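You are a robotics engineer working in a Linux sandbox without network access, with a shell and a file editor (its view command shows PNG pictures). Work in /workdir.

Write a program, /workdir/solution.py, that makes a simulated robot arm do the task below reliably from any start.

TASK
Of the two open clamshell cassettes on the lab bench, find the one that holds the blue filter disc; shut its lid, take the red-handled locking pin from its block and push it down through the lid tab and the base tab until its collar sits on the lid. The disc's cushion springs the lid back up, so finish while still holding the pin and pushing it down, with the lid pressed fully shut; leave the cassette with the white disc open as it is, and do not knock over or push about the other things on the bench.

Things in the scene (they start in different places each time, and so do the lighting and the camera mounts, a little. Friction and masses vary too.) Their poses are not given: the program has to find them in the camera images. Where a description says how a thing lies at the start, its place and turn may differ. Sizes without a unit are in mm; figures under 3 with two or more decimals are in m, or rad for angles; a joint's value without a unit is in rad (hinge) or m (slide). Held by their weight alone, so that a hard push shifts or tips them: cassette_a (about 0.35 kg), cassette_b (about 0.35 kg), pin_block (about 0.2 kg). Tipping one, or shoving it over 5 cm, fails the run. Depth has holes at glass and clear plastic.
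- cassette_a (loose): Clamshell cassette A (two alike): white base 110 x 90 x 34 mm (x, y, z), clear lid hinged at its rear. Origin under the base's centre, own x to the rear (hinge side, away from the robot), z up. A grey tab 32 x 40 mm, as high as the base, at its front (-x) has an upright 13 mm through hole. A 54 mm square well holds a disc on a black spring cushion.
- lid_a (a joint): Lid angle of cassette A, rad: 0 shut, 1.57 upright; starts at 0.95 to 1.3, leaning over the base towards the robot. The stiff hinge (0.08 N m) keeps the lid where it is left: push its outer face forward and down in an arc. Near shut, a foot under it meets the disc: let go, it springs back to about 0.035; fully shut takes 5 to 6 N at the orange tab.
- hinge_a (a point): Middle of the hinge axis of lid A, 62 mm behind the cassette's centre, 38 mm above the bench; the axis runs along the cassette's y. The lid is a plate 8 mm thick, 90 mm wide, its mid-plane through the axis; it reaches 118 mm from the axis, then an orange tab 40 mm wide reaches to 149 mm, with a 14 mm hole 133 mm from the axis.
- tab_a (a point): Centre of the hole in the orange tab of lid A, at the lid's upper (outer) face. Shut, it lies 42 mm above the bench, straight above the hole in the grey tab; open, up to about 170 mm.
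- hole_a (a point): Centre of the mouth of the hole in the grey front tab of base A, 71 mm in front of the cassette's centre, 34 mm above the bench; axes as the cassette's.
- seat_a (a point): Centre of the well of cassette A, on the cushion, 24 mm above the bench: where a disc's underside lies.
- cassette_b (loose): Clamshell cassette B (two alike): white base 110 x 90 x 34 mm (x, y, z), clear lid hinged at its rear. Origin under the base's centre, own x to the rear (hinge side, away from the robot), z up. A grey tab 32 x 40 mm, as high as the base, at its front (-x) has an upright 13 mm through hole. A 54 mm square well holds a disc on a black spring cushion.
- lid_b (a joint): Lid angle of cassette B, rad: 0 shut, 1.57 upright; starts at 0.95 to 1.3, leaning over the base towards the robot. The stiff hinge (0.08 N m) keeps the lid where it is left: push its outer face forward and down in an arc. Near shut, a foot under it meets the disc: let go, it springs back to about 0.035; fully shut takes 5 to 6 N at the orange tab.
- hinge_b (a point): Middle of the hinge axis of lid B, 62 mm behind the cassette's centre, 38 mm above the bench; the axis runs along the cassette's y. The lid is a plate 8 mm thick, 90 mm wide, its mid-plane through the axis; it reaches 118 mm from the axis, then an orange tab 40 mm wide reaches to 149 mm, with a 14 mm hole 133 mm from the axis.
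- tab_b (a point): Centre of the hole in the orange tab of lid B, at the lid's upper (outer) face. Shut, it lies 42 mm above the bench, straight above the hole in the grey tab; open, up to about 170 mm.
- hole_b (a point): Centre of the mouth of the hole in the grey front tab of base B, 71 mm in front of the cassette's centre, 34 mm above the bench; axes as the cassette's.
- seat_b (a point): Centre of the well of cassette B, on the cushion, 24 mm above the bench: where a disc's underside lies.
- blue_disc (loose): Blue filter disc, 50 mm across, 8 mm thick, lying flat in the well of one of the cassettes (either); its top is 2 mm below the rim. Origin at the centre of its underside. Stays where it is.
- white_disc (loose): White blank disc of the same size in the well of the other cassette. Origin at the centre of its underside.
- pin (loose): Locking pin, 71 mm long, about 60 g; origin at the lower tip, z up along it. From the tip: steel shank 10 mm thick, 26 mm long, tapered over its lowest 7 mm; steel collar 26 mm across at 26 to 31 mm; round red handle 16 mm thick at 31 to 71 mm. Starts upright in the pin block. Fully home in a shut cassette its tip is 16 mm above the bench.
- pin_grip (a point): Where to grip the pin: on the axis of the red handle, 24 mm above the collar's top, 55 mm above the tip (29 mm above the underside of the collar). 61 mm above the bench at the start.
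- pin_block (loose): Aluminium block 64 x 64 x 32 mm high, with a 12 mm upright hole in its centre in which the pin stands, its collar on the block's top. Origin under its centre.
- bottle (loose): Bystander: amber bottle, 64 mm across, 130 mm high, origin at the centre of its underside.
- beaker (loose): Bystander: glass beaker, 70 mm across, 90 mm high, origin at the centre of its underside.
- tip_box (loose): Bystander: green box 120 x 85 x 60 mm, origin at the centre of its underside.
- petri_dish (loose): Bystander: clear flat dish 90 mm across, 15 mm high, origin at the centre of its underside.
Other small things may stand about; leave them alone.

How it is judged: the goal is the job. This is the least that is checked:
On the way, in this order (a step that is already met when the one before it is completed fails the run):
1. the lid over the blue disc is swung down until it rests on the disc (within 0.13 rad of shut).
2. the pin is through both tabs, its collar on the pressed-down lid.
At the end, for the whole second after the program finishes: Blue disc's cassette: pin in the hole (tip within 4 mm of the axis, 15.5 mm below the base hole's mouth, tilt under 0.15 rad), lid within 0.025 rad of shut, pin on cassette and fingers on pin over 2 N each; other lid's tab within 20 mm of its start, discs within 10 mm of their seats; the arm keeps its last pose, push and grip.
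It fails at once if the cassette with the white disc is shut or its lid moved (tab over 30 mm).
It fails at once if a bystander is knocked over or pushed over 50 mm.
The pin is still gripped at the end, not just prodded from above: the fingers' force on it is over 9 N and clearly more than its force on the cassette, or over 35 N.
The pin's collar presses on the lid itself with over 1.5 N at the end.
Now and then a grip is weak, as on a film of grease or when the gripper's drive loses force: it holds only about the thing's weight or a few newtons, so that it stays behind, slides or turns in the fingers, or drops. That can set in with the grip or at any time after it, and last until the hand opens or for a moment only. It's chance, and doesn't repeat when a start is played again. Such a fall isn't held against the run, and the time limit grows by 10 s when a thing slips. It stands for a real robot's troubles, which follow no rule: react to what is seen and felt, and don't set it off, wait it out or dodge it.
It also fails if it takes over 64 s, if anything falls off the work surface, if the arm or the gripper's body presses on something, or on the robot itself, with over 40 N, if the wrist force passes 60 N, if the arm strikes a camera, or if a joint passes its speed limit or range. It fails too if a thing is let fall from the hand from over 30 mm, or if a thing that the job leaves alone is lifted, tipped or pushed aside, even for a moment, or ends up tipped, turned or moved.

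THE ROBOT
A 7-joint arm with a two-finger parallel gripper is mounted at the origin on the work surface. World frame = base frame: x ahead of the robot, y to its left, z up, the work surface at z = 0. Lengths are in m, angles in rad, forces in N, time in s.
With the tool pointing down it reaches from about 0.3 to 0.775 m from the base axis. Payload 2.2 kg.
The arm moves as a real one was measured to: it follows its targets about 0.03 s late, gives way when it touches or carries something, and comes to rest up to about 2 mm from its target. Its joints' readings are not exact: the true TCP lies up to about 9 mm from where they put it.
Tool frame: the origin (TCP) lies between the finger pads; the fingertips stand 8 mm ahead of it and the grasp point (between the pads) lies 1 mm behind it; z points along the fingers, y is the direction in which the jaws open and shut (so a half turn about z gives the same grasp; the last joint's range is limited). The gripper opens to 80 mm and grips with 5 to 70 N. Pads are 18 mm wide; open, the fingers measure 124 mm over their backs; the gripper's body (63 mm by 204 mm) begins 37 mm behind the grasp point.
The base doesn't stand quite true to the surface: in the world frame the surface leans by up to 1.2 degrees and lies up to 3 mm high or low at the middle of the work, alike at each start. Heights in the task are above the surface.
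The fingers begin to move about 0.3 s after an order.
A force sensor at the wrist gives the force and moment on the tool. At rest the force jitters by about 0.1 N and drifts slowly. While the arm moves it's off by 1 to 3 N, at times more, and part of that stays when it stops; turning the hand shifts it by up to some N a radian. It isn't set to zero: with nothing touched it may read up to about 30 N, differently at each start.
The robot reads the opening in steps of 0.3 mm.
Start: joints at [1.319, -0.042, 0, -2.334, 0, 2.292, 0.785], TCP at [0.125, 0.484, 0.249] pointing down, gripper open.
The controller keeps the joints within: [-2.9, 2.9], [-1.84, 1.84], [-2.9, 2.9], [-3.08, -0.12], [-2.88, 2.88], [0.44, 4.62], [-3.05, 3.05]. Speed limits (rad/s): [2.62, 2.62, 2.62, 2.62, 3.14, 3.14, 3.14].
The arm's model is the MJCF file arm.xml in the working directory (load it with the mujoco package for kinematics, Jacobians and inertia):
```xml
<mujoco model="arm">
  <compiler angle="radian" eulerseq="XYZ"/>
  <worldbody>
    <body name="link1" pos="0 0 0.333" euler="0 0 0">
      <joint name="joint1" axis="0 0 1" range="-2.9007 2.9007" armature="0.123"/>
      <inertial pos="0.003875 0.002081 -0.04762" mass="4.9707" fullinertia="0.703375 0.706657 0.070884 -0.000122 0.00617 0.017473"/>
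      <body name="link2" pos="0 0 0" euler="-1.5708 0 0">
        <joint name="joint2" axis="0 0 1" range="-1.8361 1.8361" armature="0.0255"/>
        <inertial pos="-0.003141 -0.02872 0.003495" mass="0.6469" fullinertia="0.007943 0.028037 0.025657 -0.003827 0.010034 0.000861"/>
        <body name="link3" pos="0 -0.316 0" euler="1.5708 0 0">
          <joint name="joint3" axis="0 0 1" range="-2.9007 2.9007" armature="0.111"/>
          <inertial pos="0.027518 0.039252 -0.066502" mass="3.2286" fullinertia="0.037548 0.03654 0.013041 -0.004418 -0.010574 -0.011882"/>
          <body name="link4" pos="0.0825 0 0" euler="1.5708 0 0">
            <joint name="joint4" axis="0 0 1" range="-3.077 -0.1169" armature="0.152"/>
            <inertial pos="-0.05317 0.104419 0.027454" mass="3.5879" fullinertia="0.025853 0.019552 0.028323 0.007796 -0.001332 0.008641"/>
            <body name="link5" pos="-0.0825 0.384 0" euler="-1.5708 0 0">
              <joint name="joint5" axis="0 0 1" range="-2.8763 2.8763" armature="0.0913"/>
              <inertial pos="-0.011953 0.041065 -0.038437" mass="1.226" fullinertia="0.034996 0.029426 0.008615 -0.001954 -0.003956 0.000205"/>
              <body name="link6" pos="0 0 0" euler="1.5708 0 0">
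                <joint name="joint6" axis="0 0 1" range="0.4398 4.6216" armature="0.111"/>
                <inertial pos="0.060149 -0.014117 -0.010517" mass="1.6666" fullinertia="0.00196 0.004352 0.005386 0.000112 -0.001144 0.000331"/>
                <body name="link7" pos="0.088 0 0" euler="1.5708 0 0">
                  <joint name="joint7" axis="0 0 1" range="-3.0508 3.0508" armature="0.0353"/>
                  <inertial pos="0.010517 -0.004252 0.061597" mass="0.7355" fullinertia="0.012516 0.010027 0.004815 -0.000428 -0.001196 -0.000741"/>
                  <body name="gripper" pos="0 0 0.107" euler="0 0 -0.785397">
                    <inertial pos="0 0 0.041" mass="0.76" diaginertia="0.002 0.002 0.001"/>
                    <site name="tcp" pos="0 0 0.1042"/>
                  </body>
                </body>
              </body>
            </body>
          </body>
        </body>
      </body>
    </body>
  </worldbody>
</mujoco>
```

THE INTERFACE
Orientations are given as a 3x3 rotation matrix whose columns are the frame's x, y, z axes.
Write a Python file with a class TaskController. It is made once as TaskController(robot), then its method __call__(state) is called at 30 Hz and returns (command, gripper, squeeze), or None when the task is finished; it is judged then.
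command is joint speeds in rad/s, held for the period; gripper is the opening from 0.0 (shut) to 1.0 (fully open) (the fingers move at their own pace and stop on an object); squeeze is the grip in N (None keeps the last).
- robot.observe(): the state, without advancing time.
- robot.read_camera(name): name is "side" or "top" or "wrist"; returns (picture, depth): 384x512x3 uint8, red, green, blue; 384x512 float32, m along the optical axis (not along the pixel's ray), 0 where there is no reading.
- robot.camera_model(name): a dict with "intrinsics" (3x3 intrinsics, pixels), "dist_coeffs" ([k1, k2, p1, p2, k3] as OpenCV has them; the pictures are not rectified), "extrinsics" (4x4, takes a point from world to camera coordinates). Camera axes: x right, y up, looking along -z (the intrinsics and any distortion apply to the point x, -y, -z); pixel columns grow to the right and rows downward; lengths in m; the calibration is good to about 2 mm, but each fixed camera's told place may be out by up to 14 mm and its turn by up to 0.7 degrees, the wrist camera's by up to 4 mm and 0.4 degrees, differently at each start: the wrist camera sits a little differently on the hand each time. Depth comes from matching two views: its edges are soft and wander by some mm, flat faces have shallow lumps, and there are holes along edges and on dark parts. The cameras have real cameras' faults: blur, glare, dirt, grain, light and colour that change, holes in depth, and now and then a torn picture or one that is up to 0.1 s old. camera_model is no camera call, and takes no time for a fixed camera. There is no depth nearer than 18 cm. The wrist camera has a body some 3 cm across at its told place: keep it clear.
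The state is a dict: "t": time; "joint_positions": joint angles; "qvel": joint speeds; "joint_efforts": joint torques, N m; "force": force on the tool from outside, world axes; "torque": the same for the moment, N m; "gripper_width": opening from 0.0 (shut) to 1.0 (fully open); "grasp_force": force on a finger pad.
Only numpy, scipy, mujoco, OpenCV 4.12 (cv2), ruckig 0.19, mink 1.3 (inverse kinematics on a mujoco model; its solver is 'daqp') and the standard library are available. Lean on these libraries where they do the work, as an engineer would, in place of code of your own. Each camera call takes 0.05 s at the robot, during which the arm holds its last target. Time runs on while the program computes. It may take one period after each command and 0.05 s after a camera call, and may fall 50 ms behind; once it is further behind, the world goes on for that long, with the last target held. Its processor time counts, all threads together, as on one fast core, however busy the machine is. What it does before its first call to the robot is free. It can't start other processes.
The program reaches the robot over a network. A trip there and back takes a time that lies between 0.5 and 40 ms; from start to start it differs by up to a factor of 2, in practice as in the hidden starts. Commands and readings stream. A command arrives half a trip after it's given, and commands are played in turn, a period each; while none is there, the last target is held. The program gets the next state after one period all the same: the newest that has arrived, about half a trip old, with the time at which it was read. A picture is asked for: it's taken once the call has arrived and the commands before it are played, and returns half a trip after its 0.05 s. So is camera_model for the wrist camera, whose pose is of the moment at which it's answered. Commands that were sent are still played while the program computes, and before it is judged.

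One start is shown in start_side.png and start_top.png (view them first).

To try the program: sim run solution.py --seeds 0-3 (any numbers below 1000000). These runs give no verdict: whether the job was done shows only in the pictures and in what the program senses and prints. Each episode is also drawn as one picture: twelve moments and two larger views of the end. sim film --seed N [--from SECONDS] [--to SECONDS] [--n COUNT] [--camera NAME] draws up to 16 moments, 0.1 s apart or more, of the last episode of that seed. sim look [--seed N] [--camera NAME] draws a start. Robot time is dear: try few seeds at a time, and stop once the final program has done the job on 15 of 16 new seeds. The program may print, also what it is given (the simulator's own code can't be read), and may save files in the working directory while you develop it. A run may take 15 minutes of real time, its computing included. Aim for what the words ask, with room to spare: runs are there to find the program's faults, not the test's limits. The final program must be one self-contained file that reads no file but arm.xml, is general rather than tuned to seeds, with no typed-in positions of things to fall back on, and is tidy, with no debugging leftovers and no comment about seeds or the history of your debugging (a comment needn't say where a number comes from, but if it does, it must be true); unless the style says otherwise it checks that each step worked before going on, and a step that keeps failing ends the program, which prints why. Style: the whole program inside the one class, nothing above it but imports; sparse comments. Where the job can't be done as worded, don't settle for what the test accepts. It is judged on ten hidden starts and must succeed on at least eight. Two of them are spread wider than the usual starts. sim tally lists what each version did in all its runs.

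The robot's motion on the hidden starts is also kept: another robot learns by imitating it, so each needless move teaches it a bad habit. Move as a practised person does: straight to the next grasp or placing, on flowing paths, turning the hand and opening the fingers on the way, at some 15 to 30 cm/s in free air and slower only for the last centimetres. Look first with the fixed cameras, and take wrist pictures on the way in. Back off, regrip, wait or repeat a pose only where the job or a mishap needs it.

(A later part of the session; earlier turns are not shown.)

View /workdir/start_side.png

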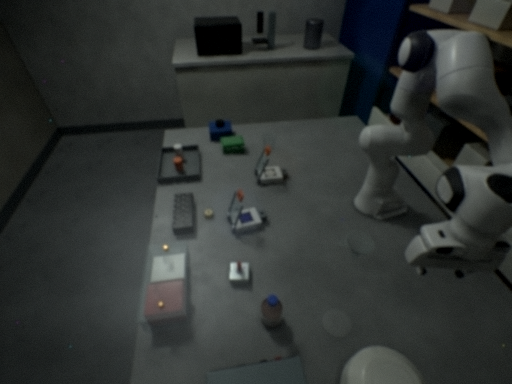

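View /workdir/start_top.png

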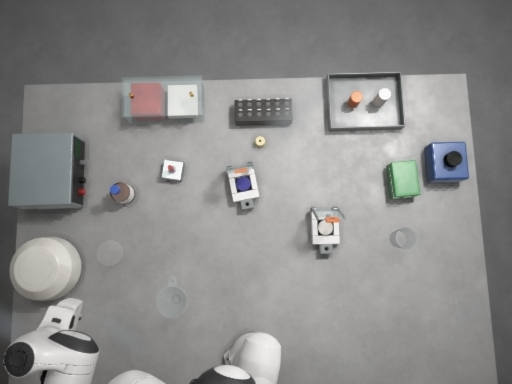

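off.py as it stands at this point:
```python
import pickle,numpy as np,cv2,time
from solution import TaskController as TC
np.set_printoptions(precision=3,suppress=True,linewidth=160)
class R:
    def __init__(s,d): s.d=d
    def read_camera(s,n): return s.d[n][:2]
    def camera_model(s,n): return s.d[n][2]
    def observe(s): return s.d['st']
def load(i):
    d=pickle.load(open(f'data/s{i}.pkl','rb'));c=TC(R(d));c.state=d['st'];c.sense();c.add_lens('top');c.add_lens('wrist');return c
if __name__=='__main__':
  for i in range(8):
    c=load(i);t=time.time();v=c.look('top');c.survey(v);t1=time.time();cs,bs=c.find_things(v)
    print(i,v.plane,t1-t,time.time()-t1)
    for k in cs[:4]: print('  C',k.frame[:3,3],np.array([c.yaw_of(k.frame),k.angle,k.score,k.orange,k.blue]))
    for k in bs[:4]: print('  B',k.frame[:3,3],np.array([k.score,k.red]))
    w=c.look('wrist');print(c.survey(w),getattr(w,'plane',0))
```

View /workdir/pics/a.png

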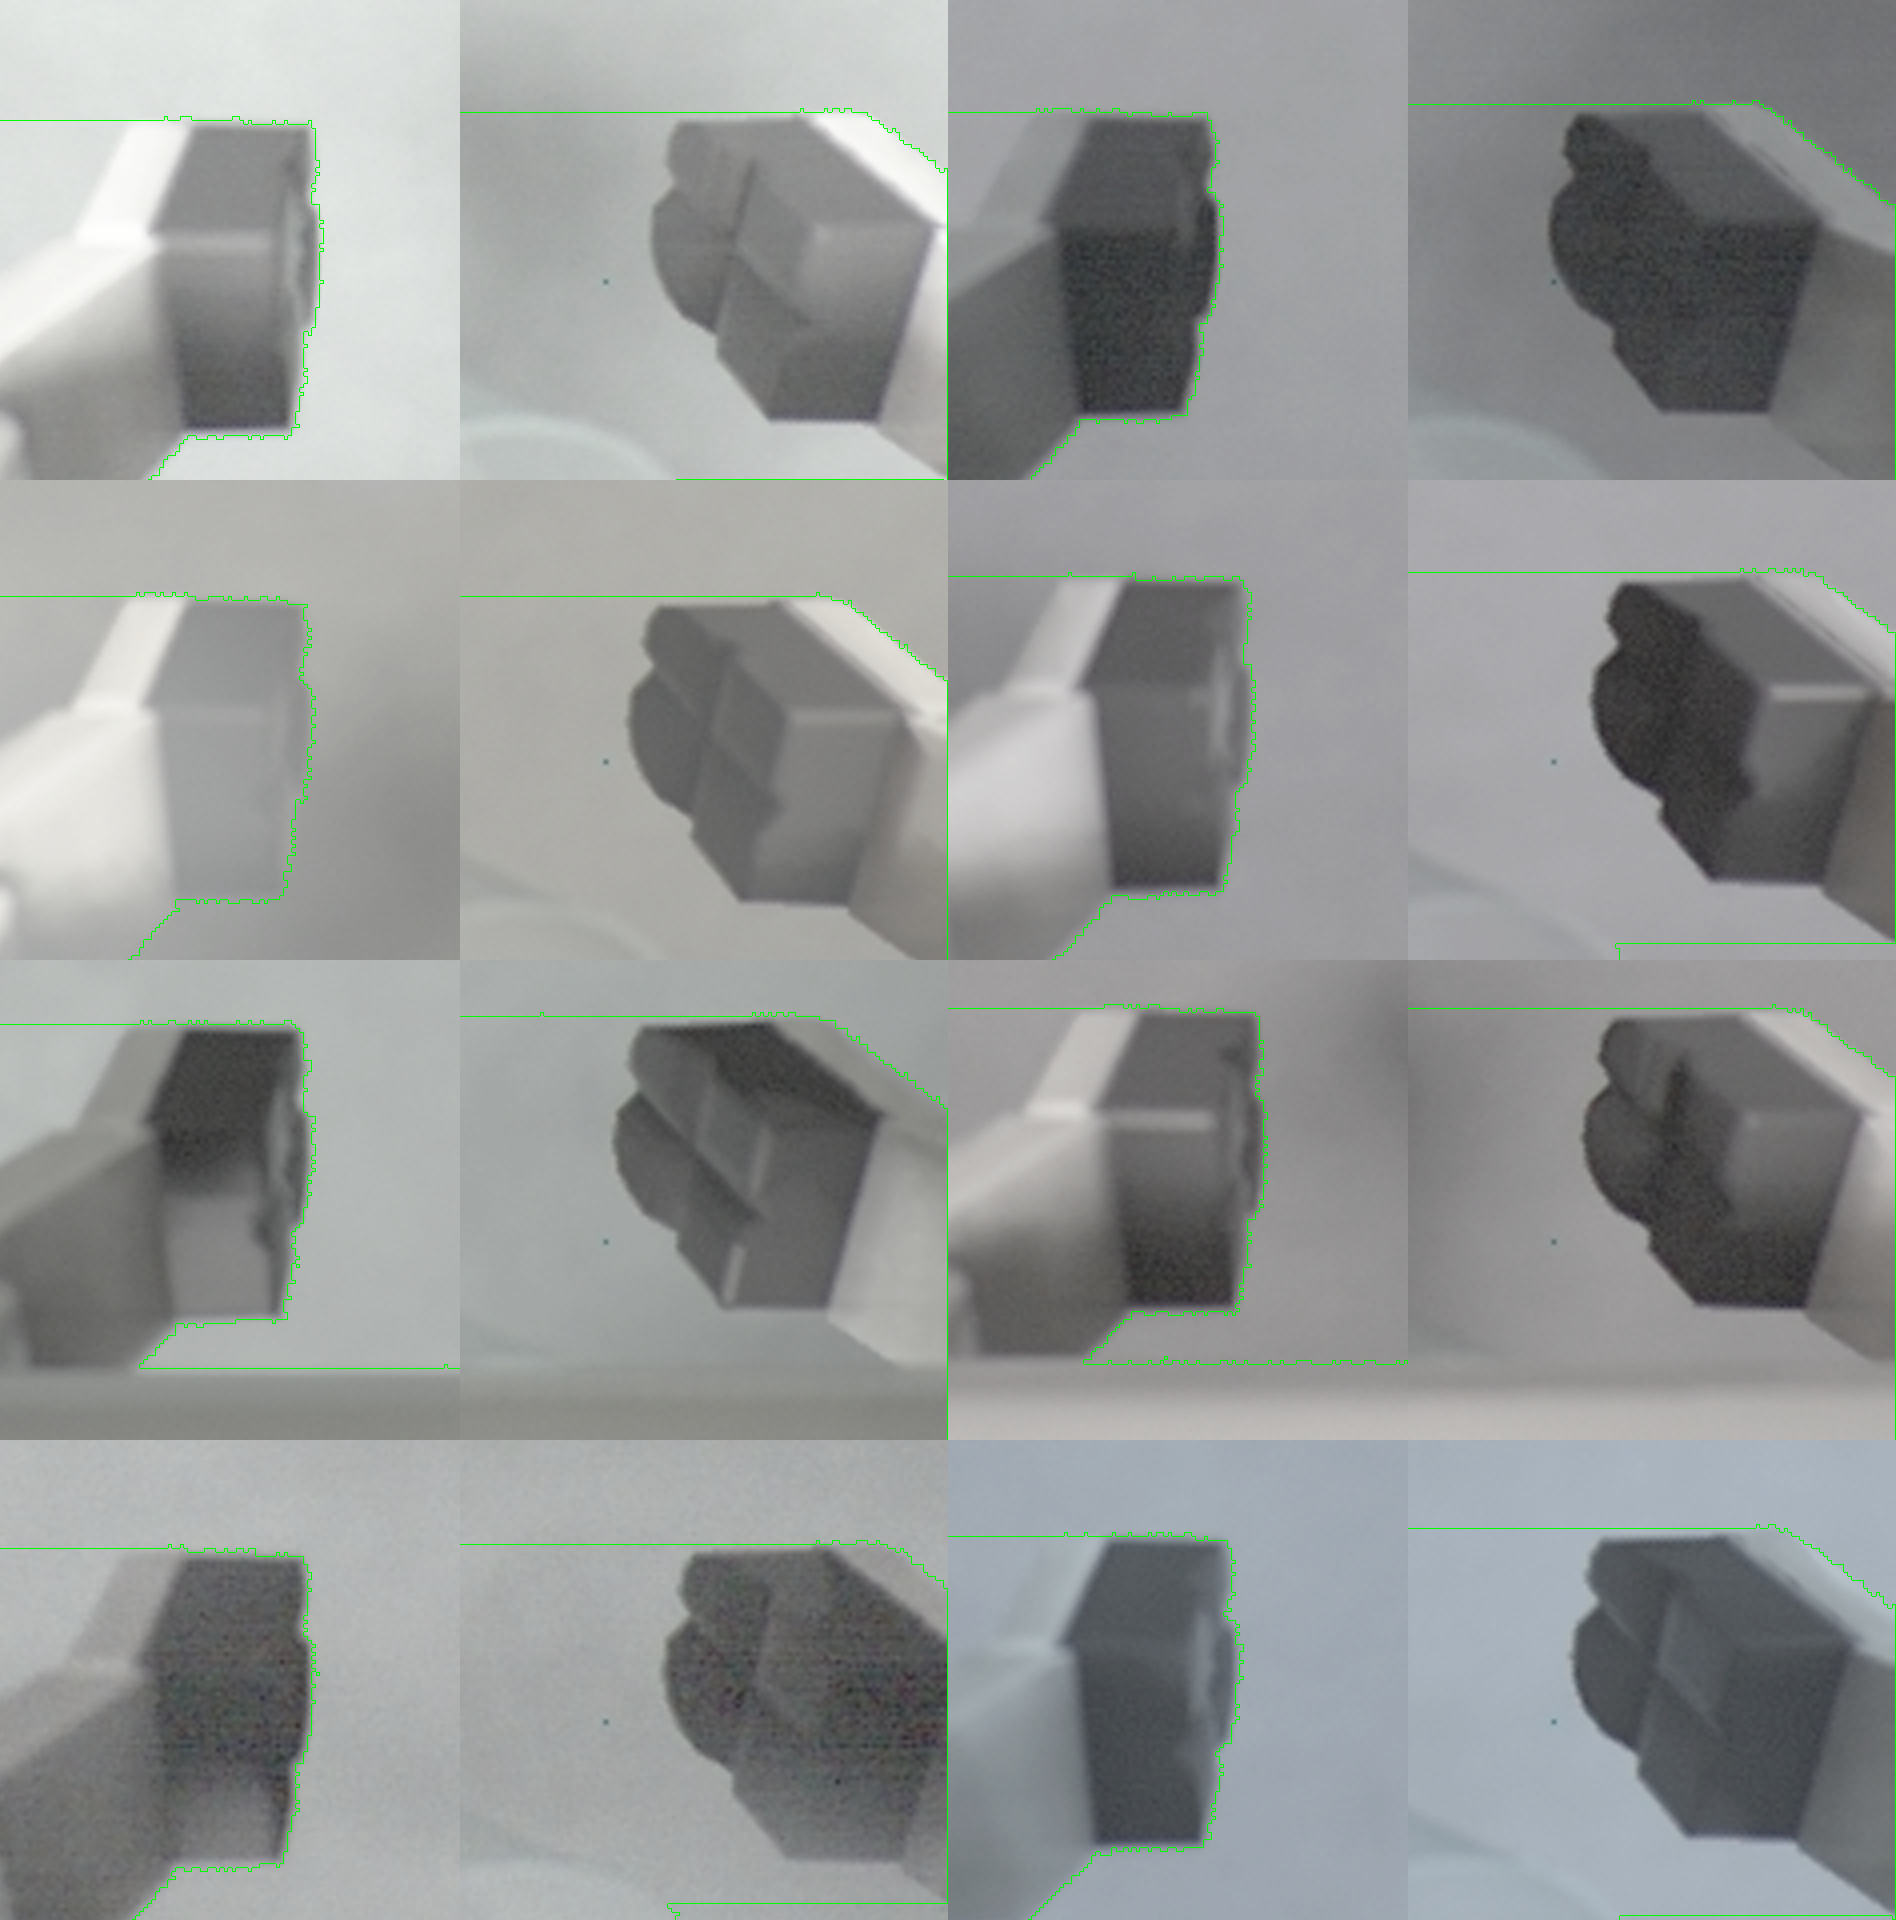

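```bash
cd /workdir; cat > fing.py <<'E'
from off import *
from scipy.optimize import least_squares
# outlines read off the zoomed picture of start 3 (x4, crops at columns 130 / 390, row 250)
def L(x,y): return [(x-948-1.5)/4+130,(y-480-1.5)/4+250]
def Rr(x,y): return [(x-948-460-1.5)/4+390,(y-480-1.5)/4+250]
c=load(3);v=c.look('wrist');F=c.lenses['wrist'].frame;k=v.lens.k
def back(px,axis,val,off):
    r=np.r_[cv2.undistortPoints(np.float64([[px]]),k,v.lens.dist).ravel(),1];d=F[:3,:3]@r;o=F[:3,3]+off
    return o+d*(val-o[axis])/d[axis]
from types import SimpleNamespace as NS
def pr(P,off):
    f=F.copy();f[:3,3]+=off;return c.project(NS(frame=f,lens=v.lens),np.array(P))
obs=np.array([L(1240,581),Rr(1621,584),L(1222,887),Rr(1712,879)])
def res(p):
    a,b=p[3:5],p[5:7]
    P=[[a[0],-.04,a[1]],[a[0],.04,a[1]],[b[0],-.04,b[1]],[b[0],.04,b[1]]]
    return np.r_[(pr(P,p[:3])-obs).ravel(),(a+b-[0,-.002])*2000]
r=least_squares(res,[0,0,0,.009,.008,-.009,-.01],x_scale=.001);print(r.x*1e3,r.fun)
off=r.x[:3]
for p in [(1621,584),(1608,612),(1613,640),(1598,660),(1591,700),(1602,750),(1630,780),(1663,797),(1659,817),(1712,879)]:
    print(back(Rr(*p),1,.04,off)*1e3)
print(back(Rr(1745,578),2,r.x[4],off)*1e3,back(Rr(1822,884),2,r.x[6],off)*1e3,back(L(1122,579),2,r.x[4],off)*1e3,back(L(1113,891),2,r.x[6],off)*1e3)
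E
python fing.py
```

```text
[-0.257 -0.72   1.58   7.629  7.212 -7.629 -9.212] [ 0.656  0.772  0.178 -0.777 -0.589 -0.723 -0.162  0.718  0.     0.   ]
[ 7.326 40.     7.217]
[ 4.026 40.     8.063]
[ 2.187 40.     6.717]
[-0.766 40.     8.024]
[-4.731 40.     7.822]
[-7.76  40.     5.133]
[-7.42  40.     1.144]
[-5.666 40.    -2.738]
[-7.547 40.    -2.822]
[-7.368 40.    -9.203]
[ 7.878 50.311  7.212] [-7.784 48.246 -9.212] [  8.068 -50.004   7.212] [ -8.33  -48.026  -9.212]
```

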